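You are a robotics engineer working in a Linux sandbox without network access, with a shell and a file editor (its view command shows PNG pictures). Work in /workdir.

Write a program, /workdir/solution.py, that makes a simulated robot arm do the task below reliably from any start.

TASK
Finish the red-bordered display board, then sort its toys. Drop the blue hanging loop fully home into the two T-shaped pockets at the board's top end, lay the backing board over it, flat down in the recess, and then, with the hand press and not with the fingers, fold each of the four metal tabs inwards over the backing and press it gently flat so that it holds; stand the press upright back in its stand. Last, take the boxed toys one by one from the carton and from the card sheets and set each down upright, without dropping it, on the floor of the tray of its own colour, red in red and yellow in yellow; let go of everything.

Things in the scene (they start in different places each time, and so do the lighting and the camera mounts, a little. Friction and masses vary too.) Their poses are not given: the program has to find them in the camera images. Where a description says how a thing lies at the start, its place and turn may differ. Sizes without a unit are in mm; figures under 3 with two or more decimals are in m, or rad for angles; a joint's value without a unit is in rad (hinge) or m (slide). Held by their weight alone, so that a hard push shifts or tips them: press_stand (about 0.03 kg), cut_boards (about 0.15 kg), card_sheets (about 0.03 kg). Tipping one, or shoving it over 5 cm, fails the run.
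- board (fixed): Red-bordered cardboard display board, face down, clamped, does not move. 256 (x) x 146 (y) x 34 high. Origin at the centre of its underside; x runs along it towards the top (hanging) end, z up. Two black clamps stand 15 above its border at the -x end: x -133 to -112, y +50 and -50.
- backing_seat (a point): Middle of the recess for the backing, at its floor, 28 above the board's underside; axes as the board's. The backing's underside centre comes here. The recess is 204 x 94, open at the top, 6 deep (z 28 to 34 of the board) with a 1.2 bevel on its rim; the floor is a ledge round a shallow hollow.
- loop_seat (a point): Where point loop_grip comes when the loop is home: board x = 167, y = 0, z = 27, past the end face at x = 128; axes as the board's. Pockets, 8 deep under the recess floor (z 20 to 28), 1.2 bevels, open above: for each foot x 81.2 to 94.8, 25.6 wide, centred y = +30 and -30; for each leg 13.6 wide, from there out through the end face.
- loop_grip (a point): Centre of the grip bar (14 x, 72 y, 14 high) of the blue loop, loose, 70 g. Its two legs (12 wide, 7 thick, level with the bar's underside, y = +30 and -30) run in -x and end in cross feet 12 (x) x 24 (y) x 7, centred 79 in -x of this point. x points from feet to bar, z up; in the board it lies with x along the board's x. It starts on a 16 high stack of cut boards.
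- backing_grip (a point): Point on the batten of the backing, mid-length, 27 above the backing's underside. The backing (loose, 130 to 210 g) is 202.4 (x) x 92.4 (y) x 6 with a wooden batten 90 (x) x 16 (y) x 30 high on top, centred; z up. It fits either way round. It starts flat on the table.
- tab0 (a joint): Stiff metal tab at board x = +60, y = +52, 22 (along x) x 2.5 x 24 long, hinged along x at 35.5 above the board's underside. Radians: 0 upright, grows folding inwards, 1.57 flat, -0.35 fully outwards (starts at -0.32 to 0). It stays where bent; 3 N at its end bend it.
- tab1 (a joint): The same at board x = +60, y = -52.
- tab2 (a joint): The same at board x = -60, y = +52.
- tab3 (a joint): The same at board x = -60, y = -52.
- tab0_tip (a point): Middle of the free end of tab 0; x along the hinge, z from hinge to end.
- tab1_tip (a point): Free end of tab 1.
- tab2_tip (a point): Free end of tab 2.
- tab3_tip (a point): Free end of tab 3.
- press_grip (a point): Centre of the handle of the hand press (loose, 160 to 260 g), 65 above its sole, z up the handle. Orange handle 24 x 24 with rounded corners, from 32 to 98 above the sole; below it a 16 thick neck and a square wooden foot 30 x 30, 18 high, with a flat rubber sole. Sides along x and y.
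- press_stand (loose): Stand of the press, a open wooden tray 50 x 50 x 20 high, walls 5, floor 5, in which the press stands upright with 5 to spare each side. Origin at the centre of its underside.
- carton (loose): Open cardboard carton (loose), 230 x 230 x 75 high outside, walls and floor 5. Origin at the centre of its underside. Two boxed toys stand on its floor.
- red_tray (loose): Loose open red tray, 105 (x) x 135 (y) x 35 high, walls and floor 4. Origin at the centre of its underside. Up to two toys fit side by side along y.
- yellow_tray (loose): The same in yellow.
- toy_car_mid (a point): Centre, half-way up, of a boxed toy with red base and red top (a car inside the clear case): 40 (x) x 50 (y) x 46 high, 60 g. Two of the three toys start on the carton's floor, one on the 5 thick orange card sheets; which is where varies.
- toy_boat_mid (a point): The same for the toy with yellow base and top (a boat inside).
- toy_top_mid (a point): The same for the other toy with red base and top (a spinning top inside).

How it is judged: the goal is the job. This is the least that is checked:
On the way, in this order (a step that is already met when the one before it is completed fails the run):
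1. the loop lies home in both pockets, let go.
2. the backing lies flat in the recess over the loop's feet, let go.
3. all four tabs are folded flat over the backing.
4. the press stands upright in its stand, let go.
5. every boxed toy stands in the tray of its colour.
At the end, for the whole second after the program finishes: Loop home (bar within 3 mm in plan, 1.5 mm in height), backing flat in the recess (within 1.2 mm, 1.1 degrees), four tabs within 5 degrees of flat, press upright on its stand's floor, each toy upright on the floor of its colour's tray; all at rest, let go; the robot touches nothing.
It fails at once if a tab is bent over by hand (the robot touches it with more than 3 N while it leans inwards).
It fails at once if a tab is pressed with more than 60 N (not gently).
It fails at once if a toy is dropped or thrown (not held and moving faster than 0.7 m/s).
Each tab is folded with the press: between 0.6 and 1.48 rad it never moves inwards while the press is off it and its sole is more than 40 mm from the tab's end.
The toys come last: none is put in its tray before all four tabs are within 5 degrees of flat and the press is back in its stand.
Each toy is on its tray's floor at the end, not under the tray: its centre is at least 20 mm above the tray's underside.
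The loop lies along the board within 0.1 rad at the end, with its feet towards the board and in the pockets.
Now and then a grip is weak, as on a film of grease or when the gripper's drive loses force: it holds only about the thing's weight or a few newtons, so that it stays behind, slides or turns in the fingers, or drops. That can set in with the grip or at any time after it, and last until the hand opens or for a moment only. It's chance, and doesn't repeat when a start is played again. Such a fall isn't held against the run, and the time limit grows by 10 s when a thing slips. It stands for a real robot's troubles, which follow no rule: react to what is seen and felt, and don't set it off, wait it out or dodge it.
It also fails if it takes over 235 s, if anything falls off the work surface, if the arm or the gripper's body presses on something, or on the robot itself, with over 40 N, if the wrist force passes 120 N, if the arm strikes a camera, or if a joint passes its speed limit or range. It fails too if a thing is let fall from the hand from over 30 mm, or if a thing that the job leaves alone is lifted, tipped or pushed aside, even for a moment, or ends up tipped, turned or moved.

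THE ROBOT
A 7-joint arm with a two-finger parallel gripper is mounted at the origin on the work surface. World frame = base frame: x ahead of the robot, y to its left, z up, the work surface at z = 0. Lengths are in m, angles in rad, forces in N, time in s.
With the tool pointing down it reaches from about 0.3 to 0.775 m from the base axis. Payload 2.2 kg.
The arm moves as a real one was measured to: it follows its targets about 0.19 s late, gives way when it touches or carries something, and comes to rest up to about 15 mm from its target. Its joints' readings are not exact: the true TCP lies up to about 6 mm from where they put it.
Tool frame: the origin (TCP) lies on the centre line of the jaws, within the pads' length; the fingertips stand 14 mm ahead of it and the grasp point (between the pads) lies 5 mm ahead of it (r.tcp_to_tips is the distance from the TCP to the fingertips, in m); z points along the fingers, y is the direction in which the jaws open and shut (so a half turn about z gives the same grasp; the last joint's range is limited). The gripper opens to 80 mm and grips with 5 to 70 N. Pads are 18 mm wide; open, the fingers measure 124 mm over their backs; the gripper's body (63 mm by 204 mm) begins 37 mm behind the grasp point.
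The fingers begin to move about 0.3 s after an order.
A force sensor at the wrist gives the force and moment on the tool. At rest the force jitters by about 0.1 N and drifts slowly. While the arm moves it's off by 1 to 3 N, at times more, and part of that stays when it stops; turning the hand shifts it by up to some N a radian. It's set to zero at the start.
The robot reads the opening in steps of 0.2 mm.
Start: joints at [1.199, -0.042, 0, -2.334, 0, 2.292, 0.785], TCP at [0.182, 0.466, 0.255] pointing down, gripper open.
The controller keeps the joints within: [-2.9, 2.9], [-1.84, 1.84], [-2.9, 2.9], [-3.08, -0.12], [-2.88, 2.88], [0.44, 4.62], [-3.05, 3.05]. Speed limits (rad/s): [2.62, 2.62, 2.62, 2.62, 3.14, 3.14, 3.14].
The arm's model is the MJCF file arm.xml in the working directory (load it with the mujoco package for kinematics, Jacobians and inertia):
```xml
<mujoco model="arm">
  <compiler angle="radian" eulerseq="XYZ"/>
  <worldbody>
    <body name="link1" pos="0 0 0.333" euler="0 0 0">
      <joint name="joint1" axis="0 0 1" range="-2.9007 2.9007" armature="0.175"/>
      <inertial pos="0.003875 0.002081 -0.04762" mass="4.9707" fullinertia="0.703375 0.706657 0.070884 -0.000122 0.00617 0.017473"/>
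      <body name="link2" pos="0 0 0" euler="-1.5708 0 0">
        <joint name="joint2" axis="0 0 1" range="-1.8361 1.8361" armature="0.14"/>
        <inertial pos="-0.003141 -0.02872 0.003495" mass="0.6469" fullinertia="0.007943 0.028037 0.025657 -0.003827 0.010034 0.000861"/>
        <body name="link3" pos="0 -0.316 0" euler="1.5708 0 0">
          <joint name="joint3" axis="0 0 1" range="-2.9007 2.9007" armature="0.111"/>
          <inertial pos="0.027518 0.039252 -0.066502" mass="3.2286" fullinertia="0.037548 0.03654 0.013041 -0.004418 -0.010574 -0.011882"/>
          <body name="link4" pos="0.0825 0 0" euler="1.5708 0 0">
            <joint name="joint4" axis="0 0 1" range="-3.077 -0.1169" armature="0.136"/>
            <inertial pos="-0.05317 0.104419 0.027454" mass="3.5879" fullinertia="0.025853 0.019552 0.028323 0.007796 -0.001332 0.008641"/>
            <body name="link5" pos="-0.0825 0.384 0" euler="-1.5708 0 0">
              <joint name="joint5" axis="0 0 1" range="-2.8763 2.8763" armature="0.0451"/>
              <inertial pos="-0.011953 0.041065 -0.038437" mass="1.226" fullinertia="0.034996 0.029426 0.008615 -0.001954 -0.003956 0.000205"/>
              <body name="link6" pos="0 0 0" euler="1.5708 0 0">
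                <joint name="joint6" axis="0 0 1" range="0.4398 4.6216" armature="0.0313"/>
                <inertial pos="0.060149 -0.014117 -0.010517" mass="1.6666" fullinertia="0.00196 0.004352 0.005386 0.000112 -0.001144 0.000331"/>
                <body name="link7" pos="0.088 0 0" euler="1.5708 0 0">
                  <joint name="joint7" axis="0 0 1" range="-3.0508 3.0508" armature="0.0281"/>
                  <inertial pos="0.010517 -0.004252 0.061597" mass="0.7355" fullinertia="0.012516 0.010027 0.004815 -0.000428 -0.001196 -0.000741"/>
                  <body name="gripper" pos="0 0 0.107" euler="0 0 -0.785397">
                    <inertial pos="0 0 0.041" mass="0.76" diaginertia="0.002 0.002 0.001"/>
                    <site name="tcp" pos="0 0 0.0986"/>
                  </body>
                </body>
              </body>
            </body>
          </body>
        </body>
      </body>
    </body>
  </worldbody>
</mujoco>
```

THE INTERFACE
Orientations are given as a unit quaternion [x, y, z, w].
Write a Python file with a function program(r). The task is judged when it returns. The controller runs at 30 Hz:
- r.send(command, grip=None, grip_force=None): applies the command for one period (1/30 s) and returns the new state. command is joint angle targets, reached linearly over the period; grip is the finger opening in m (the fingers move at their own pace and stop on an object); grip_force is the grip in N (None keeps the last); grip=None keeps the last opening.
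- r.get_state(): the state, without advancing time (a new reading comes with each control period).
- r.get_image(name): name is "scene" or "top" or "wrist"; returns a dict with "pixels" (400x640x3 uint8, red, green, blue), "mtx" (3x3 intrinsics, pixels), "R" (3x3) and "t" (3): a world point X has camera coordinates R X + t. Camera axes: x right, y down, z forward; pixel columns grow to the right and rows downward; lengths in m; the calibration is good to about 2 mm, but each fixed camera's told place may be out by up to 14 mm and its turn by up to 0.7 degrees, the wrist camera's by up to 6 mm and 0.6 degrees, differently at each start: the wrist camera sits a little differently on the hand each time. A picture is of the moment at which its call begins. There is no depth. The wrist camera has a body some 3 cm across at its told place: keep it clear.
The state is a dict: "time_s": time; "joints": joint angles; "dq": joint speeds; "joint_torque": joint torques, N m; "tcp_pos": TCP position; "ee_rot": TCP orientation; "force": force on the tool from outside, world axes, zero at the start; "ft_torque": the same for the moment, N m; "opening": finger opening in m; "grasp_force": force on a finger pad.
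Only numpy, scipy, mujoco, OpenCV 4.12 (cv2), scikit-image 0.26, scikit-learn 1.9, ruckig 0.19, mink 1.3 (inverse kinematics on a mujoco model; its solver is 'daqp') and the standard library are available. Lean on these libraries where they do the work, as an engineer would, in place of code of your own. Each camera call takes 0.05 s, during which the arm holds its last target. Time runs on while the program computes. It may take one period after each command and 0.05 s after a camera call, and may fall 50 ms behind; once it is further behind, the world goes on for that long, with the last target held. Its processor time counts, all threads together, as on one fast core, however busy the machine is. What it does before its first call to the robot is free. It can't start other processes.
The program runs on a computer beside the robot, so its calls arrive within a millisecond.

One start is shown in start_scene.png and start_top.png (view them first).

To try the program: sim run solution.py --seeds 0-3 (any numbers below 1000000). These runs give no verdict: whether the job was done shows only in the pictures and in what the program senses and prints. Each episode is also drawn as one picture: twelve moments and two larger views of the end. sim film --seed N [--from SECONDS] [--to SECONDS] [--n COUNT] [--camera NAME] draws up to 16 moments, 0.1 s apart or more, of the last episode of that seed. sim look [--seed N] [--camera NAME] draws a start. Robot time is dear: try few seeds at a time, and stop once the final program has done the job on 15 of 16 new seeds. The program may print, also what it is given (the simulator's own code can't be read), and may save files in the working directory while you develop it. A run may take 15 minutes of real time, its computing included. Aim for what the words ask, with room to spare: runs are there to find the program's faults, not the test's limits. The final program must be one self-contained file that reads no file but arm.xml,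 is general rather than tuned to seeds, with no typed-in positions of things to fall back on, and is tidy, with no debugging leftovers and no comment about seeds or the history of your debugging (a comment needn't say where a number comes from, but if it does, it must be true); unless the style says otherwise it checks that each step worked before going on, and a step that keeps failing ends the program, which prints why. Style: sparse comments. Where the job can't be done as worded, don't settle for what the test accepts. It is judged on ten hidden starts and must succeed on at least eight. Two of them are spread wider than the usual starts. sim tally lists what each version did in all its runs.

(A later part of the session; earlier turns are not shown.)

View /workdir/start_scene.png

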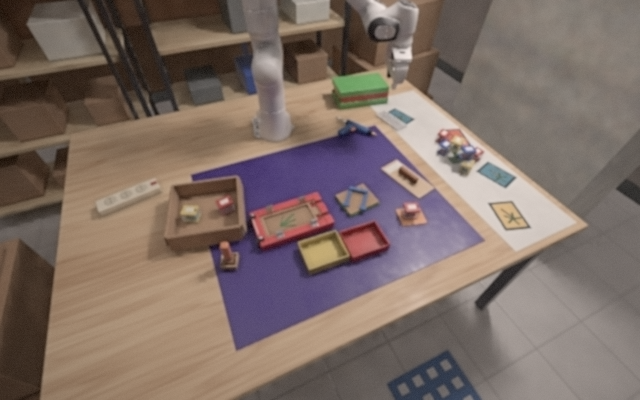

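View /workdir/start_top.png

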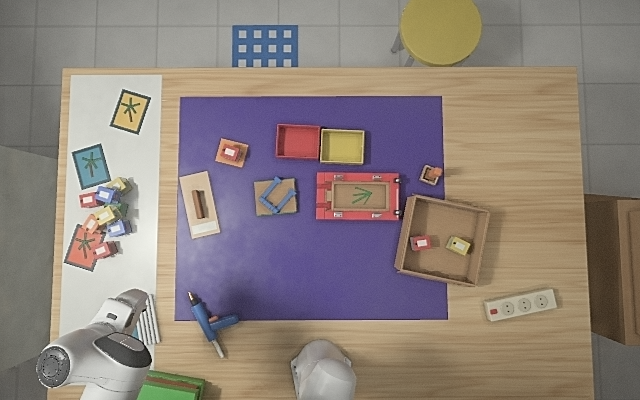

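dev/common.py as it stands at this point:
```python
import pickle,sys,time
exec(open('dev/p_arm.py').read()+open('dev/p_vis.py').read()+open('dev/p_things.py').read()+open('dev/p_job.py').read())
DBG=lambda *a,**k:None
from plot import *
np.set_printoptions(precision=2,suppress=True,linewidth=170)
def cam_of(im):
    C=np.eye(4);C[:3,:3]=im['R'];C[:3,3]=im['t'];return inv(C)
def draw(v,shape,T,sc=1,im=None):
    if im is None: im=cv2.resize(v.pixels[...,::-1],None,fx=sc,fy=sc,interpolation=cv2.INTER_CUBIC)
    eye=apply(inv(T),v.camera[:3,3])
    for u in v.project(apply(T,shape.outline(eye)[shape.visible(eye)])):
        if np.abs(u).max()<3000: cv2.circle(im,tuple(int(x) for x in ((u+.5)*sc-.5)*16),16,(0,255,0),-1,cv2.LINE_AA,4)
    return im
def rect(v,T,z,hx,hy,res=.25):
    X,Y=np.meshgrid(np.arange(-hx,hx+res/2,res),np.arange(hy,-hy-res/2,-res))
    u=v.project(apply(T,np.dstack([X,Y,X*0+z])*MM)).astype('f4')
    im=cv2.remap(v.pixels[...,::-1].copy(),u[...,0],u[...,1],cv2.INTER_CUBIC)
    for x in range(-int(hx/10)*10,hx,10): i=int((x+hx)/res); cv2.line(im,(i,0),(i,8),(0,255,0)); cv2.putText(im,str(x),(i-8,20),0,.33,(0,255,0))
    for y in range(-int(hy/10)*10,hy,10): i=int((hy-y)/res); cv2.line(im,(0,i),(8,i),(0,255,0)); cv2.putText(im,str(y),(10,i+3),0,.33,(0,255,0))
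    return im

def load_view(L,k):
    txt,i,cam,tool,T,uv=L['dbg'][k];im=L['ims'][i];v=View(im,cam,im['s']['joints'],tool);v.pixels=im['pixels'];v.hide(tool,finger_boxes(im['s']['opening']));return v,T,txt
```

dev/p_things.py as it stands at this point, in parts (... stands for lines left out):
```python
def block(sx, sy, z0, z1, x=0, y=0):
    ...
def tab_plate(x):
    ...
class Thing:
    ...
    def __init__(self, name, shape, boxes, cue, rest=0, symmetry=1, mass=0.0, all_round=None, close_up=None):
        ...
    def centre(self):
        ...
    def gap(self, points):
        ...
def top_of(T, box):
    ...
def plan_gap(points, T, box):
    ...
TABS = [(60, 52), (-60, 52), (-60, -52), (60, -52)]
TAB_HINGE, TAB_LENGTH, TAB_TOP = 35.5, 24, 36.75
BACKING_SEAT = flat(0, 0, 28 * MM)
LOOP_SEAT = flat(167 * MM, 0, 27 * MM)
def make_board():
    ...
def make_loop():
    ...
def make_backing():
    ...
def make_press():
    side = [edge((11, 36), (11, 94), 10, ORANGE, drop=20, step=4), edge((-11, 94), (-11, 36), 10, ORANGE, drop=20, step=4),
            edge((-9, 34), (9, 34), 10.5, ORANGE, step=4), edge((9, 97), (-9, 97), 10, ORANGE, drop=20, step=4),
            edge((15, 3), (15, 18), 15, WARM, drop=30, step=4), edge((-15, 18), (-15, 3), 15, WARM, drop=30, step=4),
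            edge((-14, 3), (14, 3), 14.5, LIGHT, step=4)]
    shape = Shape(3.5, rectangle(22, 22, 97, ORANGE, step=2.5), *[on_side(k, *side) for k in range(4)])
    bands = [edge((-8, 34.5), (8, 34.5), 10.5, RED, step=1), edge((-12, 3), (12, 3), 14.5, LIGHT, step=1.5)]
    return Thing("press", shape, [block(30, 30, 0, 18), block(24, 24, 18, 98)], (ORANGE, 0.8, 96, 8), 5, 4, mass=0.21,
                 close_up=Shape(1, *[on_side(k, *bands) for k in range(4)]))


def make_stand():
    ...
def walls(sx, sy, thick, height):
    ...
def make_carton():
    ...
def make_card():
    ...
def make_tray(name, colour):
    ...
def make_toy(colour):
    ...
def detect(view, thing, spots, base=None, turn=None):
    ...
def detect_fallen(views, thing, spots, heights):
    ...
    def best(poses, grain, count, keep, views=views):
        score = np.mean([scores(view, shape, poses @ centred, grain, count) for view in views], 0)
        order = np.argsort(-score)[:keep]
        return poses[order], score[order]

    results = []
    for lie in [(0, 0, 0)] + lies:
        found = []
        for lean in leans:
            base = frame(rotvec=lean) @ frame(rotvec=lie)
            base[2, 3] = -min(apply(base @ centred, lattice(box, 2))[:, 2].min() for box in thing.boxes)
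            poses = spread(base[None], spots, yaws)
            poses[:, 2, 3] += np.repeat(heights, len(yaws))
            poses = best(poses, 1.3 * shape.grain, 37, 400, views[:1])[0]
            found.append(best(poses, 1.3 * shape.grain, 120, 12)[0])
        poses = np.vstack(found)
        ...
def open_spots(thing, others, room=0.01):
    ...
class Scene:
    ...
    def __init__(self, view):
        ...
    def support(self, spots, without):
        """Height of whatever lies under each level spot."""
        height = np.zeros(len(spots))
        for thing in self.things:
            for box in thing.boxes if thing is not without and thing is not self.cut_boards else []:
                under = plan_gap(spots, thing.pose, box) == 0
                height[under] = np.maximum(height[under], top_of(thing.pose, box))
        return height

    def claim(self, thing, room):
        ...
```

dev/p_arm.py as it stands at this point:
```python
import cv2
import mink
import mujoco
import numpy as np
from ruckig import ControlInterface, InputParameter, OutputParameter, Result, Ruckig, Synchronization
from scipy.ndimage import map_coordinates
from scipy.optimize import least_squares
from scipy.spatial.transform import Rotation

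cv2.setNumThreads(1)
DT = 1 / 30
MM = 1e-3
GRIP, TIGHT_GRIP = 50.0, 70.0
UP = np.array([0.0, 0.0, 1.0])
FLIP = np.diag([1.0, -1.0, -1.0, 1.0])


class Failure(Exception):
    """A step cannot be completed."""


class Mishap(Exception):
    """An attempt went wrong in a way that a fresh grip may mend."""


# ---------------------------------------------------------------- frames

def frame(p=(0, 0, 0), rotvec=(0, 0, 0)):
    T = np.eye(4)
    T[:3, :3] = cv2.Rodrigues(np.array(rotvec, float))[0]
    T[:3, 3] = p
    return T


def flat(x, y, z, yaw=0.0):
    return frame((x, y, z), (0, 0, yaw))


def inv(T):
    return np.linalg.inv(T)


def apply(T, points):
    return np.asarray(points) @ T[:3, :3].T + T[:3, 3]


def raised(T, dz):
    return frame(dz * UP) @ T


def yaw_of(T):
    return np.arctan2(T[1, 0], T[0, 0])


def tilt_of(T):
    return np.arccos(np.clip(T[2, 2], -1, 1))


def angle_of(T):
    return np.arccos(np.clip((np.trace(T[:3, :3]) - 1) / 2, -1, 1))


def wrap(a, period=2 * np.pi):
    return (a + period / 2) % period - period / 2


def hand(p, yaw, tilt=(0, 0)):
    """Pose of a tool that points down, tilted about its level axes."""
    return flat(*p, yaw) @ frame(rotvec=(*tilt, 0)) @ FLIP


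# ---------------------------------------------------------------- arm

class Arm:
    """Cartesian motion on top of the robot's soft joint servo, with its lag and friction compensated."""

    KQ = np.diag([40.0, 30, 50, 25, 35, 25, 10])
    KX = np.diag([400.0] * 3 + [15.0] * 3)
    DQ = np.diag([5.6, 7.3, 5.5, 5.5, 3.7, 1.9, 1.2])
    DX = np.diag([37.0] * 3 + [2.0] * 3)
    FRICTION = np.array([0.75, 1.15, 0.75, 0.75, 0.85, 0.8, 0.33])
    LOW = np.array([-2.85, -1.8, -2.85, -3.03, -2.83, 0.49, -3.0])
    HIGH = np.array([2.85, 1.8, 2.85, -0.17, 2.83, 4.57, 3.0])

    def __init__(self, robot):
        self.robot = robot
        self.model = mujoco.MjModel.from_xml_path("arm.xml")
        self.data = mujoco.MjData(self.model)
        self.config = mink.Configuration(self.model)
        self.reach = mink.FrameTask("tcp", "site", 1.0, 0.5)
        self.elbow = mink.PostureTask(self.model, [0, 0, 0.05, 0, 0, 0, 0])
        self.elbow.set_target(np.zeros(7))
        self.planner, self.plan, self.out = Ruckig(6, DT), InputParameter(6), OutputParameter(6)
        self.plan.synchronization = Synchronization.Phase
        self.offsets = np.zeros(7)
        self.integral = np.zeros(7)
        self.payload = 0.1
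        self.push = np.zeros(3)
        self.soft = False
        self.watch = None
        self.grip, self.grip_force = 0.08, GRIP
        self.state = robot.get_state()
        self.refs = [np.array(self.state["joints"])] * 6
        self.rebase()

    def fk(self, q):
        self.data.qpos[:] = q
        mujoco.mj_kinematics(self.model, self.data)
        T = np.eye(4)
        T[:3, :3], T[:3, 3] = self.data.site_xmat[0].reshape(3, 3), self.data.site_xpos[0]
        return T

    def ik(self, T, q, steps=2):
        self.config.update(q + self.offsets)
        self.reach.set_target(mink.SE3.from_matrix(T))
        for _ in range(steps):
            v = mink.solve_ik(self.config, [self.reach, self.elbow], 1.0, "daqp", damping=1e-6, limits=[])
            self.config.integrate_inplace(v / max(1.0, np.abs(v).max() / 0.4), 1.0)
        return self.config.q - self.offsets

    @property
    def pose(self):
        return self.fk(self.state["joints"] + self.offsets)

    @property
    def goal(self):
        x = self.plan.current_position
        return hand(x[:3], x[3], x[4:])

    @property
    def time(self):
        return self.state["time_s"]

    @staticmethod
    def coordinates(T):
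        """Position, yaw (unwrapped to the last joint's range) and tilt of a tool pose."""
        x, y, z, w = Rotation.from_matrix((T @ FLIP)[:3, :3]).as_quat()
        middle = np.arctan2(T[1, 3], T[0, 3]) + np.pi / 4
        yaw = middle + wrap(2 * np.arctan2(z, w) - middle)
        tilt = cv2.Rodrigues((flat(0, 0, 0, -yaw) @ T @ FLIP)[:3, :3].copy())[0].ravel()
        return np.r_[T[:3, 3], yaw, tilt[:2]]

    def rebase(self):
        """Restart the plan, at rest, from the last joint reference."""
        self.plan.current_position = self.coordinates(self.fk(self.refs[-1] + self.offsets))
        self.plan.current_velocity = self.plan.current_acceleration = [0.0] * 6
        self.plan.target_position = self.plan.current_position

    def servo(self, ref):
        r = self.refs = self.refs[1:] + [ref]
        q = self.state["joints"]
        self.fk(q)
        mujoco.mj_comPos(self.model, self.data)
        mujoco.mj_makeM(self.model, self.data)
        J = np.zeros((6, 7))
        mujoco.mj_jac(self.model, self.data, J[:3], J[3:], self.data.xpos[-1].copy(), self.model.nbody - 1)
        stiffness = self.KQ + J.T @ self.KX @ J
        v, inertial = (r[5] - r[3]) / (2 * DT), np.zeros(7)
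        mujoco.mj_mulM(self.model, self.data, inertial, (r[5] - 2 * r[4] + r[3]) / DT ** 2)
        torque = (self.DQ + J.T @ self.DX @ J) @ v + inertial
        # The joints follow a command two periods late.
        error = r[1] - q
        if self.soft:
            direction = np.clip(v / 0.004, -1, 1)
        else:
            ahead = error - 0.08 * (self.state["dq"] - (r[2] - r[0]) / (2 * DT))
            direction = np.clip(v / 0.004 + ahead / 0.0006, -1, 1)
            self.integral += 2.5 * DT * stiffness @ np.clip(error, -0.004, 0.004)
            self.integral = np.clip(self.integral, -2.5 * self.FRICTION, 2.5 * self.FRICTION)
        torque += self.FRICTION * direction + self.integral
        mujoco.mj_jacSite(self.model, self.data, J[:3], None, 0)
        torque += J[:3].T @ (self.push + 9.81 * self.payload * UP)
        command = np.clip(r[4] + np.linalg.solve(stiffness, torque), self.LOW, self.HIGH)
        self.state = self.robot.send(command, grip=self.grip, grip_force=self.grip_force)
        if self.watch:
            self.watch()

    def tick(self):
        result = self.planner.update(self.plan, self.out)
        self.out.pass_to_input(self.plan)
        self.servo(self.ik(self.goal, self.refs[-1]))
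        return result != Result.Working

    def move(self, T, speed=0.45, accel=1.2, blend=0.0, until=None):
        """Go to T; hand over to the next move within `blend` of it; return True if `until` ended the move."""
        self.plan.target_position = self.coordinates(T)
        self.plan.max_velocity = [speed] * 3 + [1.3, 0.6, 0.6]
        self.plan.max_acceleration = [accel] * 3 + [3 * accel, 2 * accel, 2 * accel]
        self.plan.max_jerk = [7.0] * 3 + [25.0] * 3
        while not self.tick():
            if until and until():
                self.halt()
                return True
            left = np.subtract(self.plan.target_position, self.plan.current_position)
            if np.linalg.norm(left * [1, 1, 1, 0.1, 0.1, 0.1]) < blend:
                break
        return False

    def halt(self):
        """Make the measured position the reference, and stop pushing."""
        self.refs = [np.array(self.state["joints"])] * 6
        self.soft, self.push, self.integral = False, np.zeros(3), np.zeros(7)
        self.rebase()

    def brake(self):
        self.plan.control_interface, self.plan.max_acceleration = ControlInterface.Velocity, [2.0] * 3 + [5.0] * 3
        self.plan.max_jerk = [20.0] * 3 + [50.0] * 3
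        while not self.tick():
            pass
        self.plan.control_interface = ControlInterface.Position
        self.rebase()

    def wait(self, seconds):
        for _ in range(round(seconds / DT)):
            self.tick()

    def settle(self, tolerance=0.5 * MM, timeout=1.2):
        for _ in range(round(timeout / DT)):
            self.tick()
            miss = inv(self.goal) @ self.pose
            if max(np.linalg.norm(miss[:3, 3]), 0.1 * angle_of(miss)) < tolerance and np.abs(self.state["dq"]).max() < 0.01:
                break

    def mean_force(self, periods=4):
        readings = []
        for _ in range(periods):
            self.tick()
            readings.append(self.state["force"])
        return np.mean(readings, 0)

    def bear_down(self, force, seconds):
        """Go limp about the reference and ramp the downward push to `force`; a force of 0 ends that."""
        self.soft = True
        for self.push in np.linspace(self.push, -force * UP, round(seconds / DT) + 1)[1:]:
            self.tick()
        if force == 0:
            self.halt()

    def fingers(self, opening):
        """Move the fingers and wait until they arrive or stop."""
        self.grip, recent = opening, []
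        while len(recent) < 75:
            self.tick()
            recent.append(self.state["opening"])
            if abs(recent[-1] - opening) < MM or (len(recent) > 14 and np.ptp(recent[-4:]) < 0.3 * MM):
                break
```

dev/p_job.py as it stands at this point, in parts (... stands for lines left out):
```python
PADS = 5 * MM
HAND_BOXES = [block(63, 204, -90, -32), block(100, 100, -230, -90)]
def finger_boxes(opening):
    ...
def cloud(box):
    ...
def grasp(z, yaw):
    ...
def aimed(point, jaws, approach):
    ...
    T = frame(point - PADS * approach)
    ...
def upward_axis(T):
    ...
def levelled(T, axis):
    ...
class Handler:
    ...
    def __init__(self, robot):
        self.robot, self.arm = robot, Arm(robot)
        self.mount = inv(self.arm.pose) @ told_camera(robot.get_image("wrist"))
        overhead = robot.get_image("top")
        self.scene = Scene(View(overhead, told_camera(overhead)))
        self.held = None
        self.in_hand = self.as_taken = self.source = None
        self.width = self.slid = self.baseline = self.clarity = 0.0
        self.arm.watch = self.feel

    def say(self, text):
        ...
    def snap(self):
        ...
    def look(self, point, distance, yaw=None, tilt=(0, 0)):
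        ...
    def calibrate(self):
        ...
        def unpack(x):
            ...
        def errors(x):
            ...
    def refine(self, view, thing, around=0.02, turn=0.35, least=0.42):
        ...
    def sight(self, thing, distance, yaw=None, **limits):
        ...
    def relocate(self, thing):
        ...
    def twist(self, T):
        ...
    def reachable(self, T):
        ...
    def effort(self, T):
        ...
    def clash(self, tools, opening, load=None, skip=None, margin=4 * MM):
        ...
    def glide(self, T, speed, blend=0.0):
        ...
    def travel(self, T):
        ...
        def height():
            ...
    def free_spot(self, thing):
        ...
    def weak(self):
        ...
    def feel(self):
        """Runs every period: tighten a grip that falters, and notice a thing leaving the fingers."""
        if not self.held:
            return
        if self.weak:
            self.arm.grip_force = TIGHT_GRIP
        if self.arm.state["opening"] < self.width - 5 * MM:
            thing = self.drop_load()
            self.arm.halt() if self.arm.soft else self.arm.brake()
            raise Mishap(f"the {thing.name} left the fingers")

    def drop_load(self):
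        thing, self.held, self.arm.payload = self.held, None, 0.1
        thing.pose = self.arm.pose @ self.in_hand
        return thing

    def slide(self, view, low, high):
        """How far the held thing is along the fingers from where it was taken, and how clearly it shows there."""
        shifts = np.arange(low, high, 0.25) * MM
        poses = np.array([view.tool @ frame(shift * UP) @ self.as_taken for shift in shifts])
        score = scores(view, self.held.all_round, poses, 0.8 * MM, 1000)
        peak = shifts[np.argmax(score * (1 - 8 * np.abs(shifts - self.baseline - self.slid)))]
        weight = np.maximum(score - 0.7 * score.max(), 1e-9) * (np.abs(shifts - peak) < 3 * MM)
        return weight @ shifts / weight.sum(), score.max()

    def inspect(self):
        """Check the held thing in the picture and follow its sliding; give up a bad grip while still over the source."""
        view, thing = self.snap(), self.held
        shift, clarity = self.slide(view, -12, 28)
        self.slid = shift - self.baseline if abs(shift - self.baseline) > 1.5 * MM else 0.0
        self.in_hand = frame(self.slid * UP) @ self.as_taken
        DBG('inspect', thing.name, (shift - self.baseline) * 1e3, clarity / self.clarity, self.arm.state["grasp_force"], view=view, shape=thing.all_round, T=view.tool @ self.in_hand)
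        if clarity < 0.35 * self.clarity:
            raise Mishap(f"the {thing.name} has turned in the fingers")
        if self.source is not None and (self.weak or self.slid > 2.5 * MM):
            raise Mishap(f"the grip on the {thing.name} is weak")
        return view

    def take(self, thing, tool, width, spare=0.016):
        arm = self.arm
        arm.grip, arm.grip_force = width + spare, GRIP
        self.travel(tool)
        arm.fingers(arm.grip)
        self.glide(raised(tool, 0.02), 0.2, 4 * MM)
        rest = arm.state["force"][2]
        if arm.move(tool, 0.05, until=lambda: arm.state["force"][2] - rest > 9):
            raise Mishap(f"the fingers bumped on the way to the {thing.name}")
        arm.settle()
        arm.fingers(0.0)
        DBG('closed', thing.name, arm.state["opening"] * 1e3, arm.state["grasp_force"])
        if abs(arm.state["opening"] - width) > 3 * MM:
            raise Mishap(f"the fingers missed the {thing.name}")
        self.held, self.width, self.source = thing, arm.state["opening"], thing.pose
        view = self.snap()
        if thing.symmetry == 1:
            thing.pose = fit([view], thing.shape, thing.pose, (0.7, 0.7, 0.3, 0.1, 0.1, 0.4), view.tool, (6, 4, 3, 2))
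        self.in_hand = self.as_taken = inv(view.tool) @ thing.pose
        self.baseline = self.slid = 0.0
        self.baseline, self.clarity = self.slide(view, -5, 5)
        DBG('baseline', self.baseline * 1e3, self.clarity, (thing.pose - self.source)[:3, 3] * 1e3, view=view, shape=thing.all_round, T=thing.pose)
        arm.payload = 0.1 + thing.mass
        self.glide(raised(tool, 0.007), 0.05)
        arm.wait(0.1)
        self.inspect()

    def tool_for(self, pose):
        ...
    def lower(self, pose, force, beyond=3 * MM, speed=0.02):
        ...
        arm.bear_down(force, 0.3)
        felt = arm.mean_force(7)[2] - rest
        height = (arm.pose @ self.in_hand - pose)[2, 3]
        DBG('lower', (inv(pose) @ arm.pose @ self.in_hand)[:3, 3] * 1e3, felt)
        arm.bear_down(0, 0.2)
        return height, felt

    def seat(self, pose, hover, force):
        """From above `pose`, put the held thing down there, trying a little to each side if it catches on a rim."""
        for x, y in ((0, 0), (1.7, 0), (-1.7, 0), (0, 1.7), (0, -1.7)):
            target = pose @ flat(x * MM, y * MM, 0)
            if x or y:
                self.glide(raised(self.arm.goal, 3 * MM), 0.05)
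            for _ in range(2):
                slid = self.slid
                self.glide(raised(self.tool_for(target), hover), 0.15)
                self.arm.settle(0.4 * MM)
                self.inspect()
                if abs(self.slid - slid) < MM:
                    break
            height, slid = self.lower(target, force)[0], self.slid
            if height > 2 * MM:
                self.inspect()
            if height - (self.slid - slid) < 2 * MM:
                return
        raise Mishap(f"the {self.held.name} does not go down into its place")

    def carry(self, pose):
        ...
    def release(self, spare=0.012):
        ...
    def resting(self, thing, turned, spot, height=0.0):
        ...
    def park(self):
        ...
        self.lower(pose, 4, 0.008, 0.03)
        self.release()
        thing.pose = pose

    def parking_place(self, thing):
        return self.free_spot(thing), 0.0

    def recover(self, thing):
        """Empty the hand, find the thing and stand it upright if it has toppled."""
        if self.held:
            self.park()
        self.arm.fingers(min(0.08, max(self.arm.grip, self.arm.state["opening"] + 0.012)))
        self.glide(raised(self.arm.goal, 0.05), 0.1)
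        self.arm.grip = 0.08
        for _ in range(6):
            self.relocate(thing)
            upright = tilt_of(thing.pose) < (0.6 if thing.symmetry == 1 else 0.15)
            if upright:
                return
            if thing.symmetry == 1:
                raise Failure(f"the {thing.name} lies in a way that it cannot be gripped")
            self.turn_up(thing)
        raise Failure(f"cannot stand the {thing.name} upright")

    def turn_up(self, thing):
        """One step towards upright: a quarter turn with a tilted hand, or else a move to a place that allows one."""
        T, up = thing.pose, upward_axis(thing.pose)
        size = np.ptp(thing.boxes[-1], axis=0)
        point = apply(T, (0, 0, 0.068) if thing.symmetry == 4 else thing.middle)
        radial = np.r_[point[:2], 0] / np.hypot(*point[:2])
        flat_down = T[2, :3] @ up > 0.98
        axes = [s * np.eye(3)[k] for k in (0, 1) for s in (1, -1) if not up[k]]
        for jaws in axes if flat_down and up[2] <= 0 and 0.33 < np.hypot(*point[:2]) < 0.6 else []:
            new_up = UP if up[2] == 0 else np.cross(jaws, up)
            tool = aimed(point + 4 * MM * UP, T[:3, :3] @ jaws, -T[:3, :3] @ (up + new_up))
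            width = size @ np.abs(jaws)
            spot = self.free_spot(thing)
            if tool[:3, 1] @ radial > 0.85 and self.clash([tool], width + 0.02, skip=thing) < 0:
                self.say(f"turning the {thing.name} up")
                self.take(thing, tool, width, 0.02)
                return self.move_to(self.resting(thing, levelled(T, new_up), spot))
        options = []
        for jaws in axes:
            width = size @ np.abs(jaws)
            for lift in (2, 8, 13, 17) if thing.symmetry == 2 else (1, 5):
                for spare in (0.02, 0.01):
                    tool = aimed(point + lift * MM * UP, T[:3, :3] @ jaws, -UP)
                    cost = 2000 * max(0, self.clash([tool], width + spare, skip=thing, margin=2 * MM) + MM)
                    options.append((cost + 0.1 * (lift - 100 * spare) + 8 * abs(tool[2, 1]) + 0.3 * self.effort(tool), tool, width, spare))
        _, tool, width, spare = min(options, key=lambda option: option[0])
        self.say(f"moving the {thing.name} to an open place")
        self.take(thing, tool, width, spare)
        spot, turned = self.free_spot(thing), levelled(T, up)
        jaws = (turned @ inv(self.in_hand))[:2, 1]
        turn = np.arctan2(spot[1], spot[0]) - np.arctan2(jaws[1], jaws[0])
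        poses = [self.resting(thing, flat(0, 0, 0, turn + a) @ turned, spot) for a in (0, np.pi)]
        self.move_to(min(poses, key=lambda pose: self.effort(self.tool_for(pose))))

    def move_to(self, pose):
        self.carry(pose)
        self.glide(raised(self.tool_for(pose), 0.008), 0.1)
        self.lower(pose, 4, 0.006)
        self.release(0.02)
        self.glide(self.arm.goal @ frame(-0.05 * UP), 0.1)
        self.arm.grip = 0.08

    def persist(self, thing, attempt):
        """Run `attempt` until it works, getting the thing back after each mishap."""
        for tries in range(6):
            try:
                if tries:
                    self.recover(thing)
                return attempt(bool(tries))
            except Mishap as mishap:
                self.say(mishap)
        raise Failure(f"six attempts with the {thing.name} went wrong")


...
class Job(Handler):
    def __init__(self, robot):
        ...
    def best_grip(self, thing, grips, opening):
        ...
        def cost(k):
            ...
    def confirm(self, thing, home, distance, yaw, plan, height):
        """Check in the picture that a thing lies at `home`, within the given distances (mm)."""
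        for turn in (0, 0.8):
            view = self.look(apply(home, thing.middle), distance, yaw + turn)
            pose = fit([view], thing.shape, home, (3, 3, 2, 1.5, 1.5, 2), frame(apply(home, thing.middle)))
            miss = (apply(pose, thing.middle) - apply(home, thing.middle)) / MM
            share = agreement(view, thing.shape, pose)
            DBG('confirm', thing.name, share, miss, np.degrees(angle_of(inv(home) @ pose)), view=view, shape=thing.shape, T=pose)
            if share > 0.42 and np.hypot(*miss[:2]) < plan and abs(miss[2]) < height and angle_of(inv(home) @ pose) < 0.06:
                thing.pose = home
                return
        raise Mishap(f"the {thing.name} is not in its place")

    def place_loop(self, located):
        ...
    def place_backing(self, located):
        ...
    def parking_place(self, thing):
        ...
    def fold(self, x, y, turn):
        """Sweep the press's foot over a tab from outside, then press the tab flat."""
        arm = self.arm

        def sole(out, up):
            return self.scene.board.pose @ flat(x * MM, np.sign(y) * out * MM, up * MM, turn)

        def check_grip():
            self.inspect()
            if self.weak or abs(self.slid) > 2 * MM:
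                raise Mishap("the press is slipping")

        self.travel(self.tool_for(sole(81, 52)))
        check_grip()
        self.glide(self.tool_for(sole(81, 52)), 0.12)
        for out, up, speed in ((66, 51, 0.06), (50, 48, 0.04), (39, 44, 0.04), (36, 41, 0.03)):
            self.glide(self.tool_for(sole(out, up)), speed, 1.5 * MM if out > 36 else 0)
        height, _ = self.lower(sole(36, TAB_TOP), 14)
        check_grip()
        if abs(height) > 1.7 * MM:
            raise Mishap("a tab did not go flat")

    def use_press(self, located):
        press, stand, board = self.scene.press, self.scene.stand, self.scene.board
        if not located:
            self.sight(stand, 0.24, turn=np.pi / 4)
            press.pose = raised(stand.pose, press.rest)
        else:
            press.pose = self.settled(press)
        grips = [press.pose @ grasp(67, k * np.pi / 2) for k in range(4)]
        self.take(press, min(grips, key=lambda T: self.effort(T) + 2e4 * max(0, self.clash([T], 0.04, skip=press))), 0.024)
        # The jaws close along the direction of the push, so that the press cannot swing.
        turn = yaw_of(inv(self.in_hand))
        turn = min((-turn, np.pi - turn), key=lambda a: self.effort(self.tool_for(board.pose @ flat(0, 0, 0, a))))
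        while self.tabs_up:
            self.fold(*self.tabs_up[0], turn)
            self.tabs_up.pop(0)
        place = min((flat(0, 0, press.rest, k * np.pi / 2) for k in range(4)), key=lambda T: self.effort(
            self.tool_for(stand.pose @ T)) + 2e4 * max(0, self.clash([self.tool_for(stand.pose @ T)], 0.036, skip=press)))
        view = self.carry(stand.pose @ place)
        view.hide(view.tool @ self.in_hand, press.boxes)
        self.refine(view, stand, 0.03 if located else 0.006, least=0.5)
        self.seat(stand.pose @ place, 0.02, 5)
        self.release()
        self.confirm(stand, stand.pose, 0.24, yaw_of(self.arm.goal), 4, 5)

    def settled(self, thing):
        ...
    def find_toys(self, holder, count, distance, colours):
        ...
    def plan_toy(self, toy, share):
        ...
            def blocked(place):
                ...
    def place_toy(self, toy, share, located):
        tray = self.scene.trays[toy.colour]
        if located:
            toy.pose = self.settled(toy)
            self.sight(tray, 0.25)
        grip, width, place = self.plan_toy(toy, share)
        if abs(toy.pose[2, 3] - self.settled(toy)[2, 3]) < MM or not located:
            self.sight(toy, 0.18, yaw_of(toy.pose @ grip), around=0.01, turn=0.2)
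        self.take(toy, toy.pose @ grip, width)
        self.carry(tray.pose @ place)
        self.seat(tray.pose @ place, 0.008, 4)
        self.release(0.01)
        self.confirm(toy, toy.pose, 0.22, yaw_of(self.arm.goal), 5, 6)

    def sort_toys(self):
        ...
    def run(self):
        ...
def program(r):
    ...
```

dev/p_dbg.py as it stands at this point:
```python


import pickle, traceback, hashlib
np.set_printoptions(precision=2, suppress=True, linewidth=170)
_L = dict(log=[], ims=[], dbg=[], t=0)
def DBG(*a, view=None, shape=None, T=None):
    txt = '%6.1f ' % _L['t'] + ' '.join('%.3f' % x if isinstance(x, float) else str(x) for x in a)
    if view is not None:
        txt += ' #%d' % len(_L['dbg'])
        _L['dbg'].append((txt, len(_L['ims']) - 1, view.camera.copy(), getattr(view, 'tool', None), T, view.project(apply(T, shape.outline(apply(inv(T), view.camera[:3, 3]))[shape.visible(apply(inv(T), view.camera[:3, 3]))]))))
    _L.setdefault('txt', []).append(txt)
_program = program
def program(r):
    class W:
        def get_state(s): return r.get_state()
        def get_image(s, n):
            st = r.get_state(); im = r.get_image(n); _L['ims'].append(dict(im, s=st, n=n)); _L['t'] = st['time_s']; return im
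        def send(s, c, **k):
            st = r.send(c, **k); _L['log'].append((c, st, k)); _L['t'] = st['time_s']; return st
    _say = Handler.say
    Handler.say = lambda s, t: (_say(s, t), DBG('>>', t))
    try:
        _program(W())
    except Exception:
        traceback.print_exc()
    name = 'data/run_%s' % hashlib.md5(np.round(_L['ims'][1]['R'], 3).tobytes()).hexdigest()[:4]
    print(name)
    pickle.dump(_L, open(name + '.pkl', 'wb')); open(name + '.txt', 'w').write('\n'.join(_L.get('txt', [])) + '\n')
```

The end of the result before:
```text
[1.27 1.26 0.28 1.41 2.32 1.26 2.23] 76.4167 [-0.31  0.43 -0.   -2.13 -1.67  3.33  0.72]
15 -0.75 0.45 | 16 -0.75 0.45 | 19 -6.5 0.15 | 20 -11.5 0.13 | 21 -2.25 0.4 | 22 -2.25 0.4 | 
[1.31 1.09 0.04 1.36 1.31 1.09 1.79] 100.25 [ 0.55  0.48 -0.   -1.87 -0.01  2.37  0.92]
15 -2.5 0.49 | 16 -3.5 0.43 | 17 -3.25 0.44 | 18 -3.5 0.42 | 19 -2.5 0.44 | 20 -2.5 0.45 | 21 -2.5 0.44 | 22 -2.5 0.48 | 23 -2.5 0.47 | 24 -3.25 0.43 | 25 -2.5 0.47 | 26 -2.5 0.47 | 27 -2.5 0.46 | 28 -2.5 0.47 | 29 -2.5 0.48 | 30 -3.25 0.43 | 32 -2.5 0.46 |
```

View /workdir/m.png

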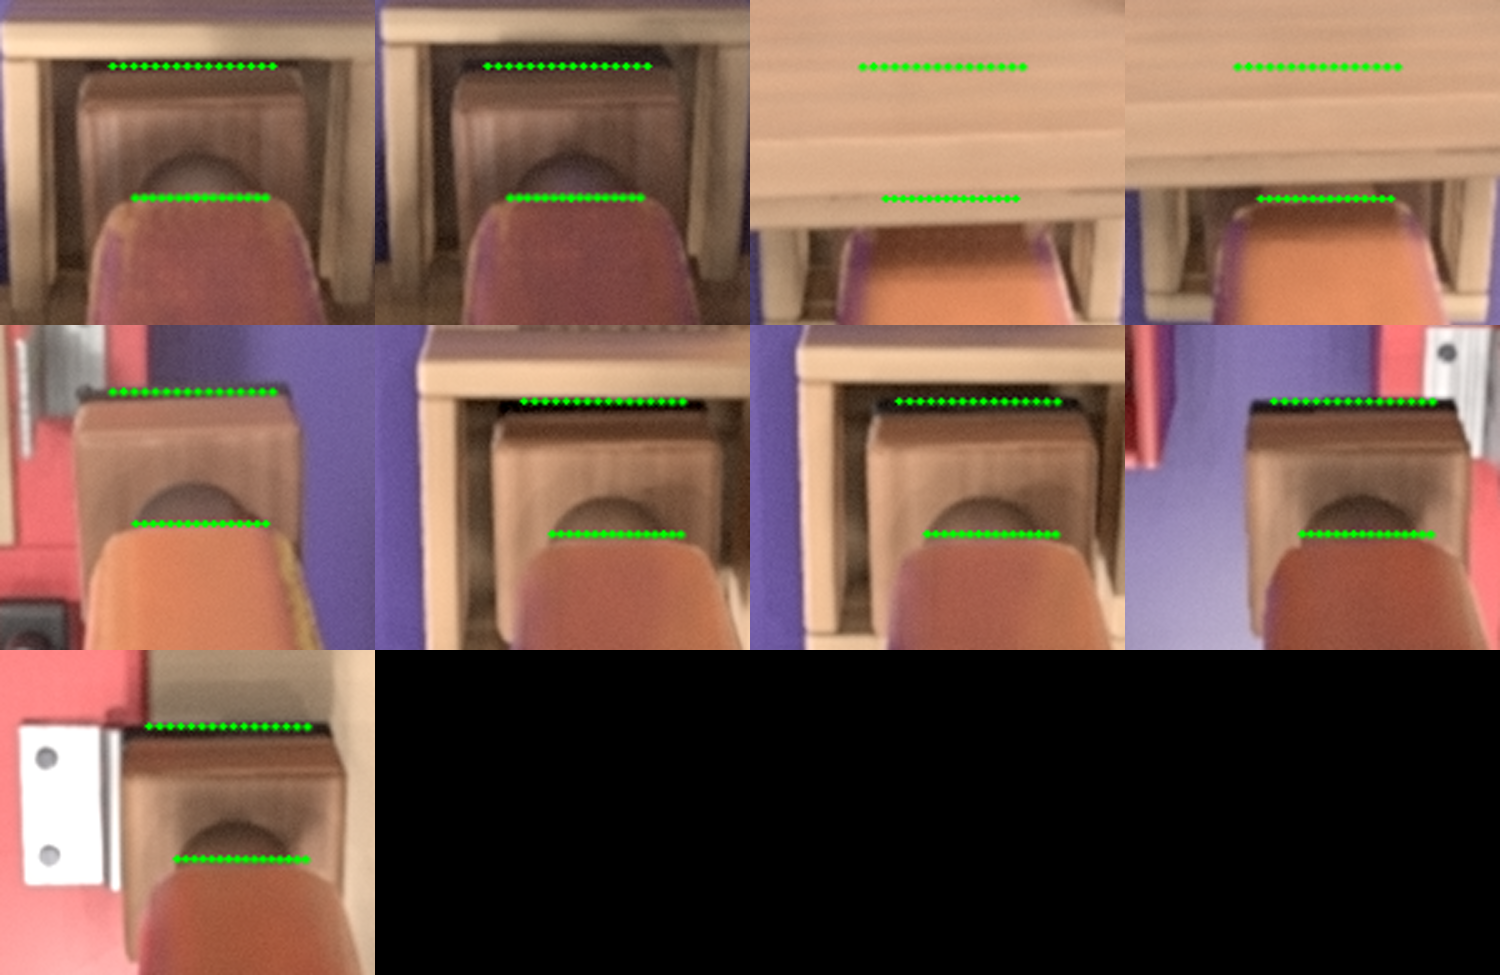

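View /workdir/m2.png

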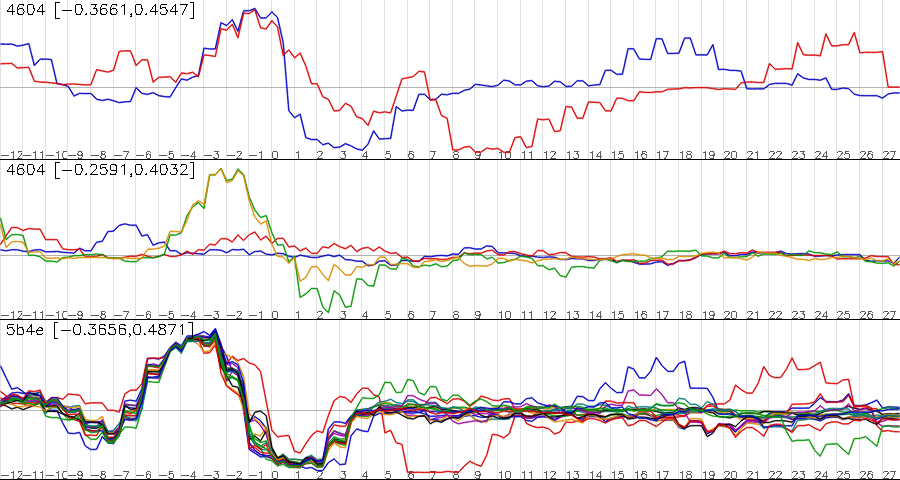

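```bash
cd /workdir; python - <<'E'
def sub(s,a,b,n=1):
    assert s.count(a)>=1,a
    return s.replace(a,b)
s=open('dev/p_things.py').read()
s=sub(s,"edge((-8, 34.5), (8, 34.5), 10.5, RED, step=1), edge((-12, 3), (12, 3), 14.5","edge((-8, 36.5), (8, 36.5), 10.5, RED, step=1), edge((-12, 5.5), (12, 5.5), 14.5")
s=sub(s,"edge((-14, 3), (14, 3), 14.5","edge((-14, 4), (14, 4), 14.5")
s=sub(s," and thing is not self.cut_boards","")
s=sub(s,'''            found.append(best(poses, 1.3 * shape.grain, 120, 12)[0])
''','''            # One view leaves the height open, so move the candidates along its rays.
            rays = poses[:, :3, 3] - views[0].camera[:3, 3]
            poses = np.tile(poses, (5, 1, 1))
            poses[:, :3, 3] += np.vstack([rays / rays[:, 2:] * dz * MM for dz in (-20, -10, 0, 10, 20)])
            found.append(best(poses[poses[:, 2, 3] > base[2, 3] - 4 * MM], 1.3 * shape.grain, 120, 12)[0])
''')
s=sub(s,"37, 400, views","37, 250, views")
open('dev/p_things.py','w').write(s)

s=open('dev/p_arm.py').read()
s=sub(s,'''        self.servo(self.ik(self.goal, self.refs[-1]))
        return result != Result.Working
''','''        step = self.ik(self.goal, self.refs[-1]) - self.refs[-1]
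        excess = max(1.0, np.abs(step).max() / (self.TOP_SPEED * DT))
        self.servo(self.refs[-1] + step / excess)
        return result != Result.Working and excess == 1
''')
s=sub(s,"    LOW = ","    TOP_SPEED = 1.9\n    LOW = ")
s=sub(s,"def ik(self, T, q, steps=2)","def ik(self, T, q)");s=sub(s,"range(steps)","range(2)")
open('dev/p_arm.py','w').write(s)

s=open('dev/p_job.py').read()
s=sub(s,"        self.held = None\n        self.in_hand","        self.held, self.faltered, self.in_view = None, False, False\n        self.in_hand")
s=sub(s,"            self.arm.grip_force = TIGHT_GRIP\n","            self.arm.grip_force, self.faltered = TIGHT_GRIP, True\n")
i=s.index('    def slide(');j=s.index('    def take(')
s=s[:i]+'''    def slide(self, view, low, high):
        """Where the held thing shows best along the fingers, its score there, and its score where it was last seen."""
        shifts, last = np.arange(low, high, 0.25) * MM, self.baseline + self.slid
        poses = np.array([view.tool @ frame(shift * UP) @ self.as_taken for shift in shifts])
        score = scores(view, self.held.close_up, poses, 0.8 * MM, 1000)
        peak = np.argmax(score * (1 - 10 * np.abs(shifts - last)))
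        weight = np.maximum(score - 0.7 * score[peak], 1e-9) * (np.abs(shifts - shifts[peak]) < 3 * MM)
        return weight @ shifts / weight.sum(), score[peak], np.interp(last, shifts, score)

    def inspect(self):
        """Check the held thing in the picture and follow its sliding; give up a bad grip while still over the source."""
        view, thing = self.snap(), self.held
        shift, best, unmoved = self.slide(view, -12, 28)
        self.in_view = best > 0.5 * self.clarity
        if self.in_view and unmoved < 0.6 * best:
            self.slid = shift - self.baseline
            self.in_hand = frame(self.slid * UP) @ self.as_taken
        DBG('inspect', thing.name, (shift - self.baseline) * 1e3, best / self.clarity, unmoved / best, self.arm.state["grasp_force"], 'SLID' if self.slid else '', view=view, shape=thing.close_up, T=view.tool @ self.in_hand)
        if self.faltered and not self.in_view:
            raise Mishap(f"the {thing.name} has turned in the fingers")
        if self.source is not None and (self.weak or self.slid > 2.5 * MM):
            raise Mishap(f"the grip on the {thing.name} is weak")
        return view

'''+s[j:]
s=sub(s,"        self.baseline = self.slid = 0.0\n        self.baseline, self.clarity = self.slide(view, -5, 5)","        self.baseline, self.slid, self.faltered, self.in_view = 0.0, 0.0, False, True\n        self.baseline, self.clarity, _ = self.slide(view, -5, 5)\n        self.clarity = max(self.clarity, 0.12)")
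s=sub(s,"shape=thing.all_round, T=thing.pose","shape=thing.close_up, T=thing.pose")
s=sub(s,"def seat(self, pose, hover, force):","def seat(self, pose, hover, force, tolerance):")
s=sub(s,"            if height > 2 * MM:","            if height > tolerance:");s=sub(s,"(self.slid - slid) < 2 * MM","(self.slid - slid) < tolerance")
s=sub(s,"0.017, 6)","0.017, 8, 3 * MM)");s=sub(s,"0.01, 8)","0.01, 10, 2 * MM)");s=sub(s,"0.02, 5)","0.02, 6, 6 * MM)");s=sub(s,"0.008, 4)\n        self.release(0.01)","0.008, 5, 6 * MM)\n        self.release(0.01)")
i=s.index('    def recover(');j=s.index('    def turn_up(')
s=s[:i]+'''    def recover(self, thing):
        """Empty the hand and get the thing ready for a new grip; returns whether it had to be searched for."""
        known = self.held and self.in_view
        if self.held:
            self.park()
        self.arm.fingers(min(0.08, max(self.arm.grip, self.arm.state["opening"] + 0.012)))
        if known and tilt_of(thing.pose) < 0.01:
            return False
        self.arm.move(self.arm.goal @ frame(-0.05 * UP), 0.08)
        for _ in range(6):
            self.arm.grip = 0.08
            self.relocate(thing)
            if tilt_of(thing.pose) < (0.6 if thing.symmetry == 1 else 0.17):
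                return True
            if thing.symmetry == 1:
                raise Failure(f"the {thing.name} lies in a way that it cannot be gripped")
            self.turn_up(thing)
        raise Failure(f"cannot stand the {thing.name} upright")

'''+s[j:]
s=sub(s,"0.1)\n        self.arm.grip = 0.08\n\n    def persist","0.1)\n\n    def persist")
s=sub(s,'''                if tries:
                    self.recover(thing)
                return attempt(bool(tries))
''','''                return attempt(tries > 0 and self.recover(thing))
''')
s=sub(s,"        for jaws in axes:\n            width","        for jaws in axes:\n            if abs(T[2, :3] @ jaws) > 0.6:\n                continue\n            width")
s=sub(s,"        _, tool, width, spare = min(options","        if not options:\n            raise Failure(f\"the {thing.name} lies in a way that it cannot be gripped\")\n        _, tool, width, spare = min(options")
s=sub(s,'''        for turn in (0, 0.8):
            view = self.look(apply(home, thing.middle), distance, yaw + turn)
            pose = fit([view], thing''','''        views = []
        for turn in (0, 0.9):
            view = self.look(apply(home, thing.middle), distance, yaw + turn)
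            views.append(view)
            pose = fit(views, thing''')
s=sub(s,"(3, 3, 2, 1.5, 1.5, 2)","(3, 3, 2, 1, 1, 2)");s=sub(s,"< 0.06:","< 0.08:")
s=sub(s,"height, _ = self.lower(sole(36, TAB_TOP), 14)","height, force = self.lower(sole(36, TAB_TOP), 19)");s=sub(s,"if abs(height) > 1.7 * MM:","if abs(height) > 1.7 * MM or force < 7:")
i=s.index('    def use_press(');j=s.index('        # The jaws close')
s=s[:i]+'''    def awkward(self, tool):
        """Cost of a tool pose on the upright press: turning, collisions, and the carton's wall hiding the foot."""
        hidden = self.scene.carton.gap(apply(tool, (0.04, 0, 0))) < 0.01
        return self.effort(tool) + 5 * hidden + 2e4 * max(0, self.clash([tool], 0.04, skip=self.scene.press))

    def use_press(self, located):
        press, stand, board = self.scene.press, self.scene.stand, self.scene.board
        if located:
            press.pose = self.settled(press)
        elif stand.gap(press.centre) == 0:
            self.sight(stand, 0.24, turn=np.pi / 4)
            press.pose = raised(stand.pose, press.rest)
        self.take(press, min((press.pose @ grasp(67, k * np.pi / 2) for k in range(4)), key=self.awkward), 0.024)
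'''+s[j:]
i=s.index('        place = min((flat(0, 0, press.rest');j=s.index('        view = self.carry(stand')
s=s[:i]+'''        place = min((flat(0, 0, press.rest, k * np.pi / 2) for k in range(4)),
                    key=lambda T: self.awkward(self.tool_for(stand.pose @ T)))
'''+s[j:]
s=sub(s,"self.refine(view, stand, 0.03 if located else 0.006, least=0.5)","self.refine(view, stand, 0.03, least=0.5)")
open('dev/p_job.py','w').write(s)

s=open('dev/p_dbg.py').read()
s=sub(s,"len(_L['ims']) - 1, view","[i for i, m in enumerate(_L['ims']) if m['s']['joints'] is view.joints or (m['n'] == 'wrist' and np.array_equal(m['s']['joints'], view.joints))][-1], view")
s=sub(s,"            st = r.send(c, **k)","""            job = _L.get('job')
            if DROPS and job and job.held:
                name, delay = DROPS[0]
                if name in job.held.name:
                    if _L.get('since') is None: _L['since'] = _L['t']
                    if _L['t'] - _L['since'] > delay:
                        _L['until'] = _L['t'] + 0.35; _L['w'] = job.width + 0.004; DROPS.pop(0); _L['since'] = None; DBG('INJECT', name, job.arm.pose[:3, 3])
            if _L['t'] < _L.get('until', 0): k = dict(k, grip=_L['w'])
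            st = r.send(c, **k)""")
s=sub(s,"    try:\n        _program","    _cal = Handler.calibrate\n    def cal(s): _L['job'] = s; _cal(s)\n    Handler.calibrate = cal\n    try:\n        _program")
s=sub(s,"    print(name)\n","    print(name); _L.pop('job', None)\n")
open('dev/p_dbg.py','w').write(s)
E
cat > dev/go.sh <<'E'
cd /workdir; f=dev/dbg$3.py; cat dev/p_arm.py dev/p_vis.py dev/p_things.py dev/p_job.py dev/p_dbg.py > $f; echo "DROPS = [$2]" >> $f; sim run $f --seeds $1
E
rm data/run_*.txt; bash dev/go.sh 1 "('loop',2.2),('backing',2.5),('press',3.2),('toy',2.3)"
```

```text
seed 1: ran (186.62 s, 33.16 s of it while the program computed)
  peaks (forces smoothed over 0.04 s; joint_speed as a share of its limit): {'wrist_N': 20.13, 'joint_speed': 0.64}
  printed:
     17.9 s: the loop left the fingers
     27.4 s: the grip on the loop is weak
     45.9 s: the loop is home
     55.0 s: the backing left the fingers
     71.5 s: the backing lies in the recess
     80.0 s: the press left the fingers
    117.8 s: the tabs are flat and the press is back in its stand
    129.5 s: the red toy has turned in the fingers
    129.7 s: the red toy left the fingers
    141.9 s: moving the red toy to an open place
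    153.1 s: the fingers bumped on the way to the red toy
    157.5 s: moving the red toy to an open place
    164.1 s: the fingers bumped on the way to the red toy
    168.4 s: moving the red toy to an open place
    175.3 s: the fingers bumped on the way to the red toy
    179.7 s: moving the red toy to an open place
    185.2 s: the fingers bumped on the way to the red toy
    stopped: six attempts with the red toy went wrong
    data/run_4604
seed 1 drawn, picture: /workdir/pics/film_11_1.png
1 run
```

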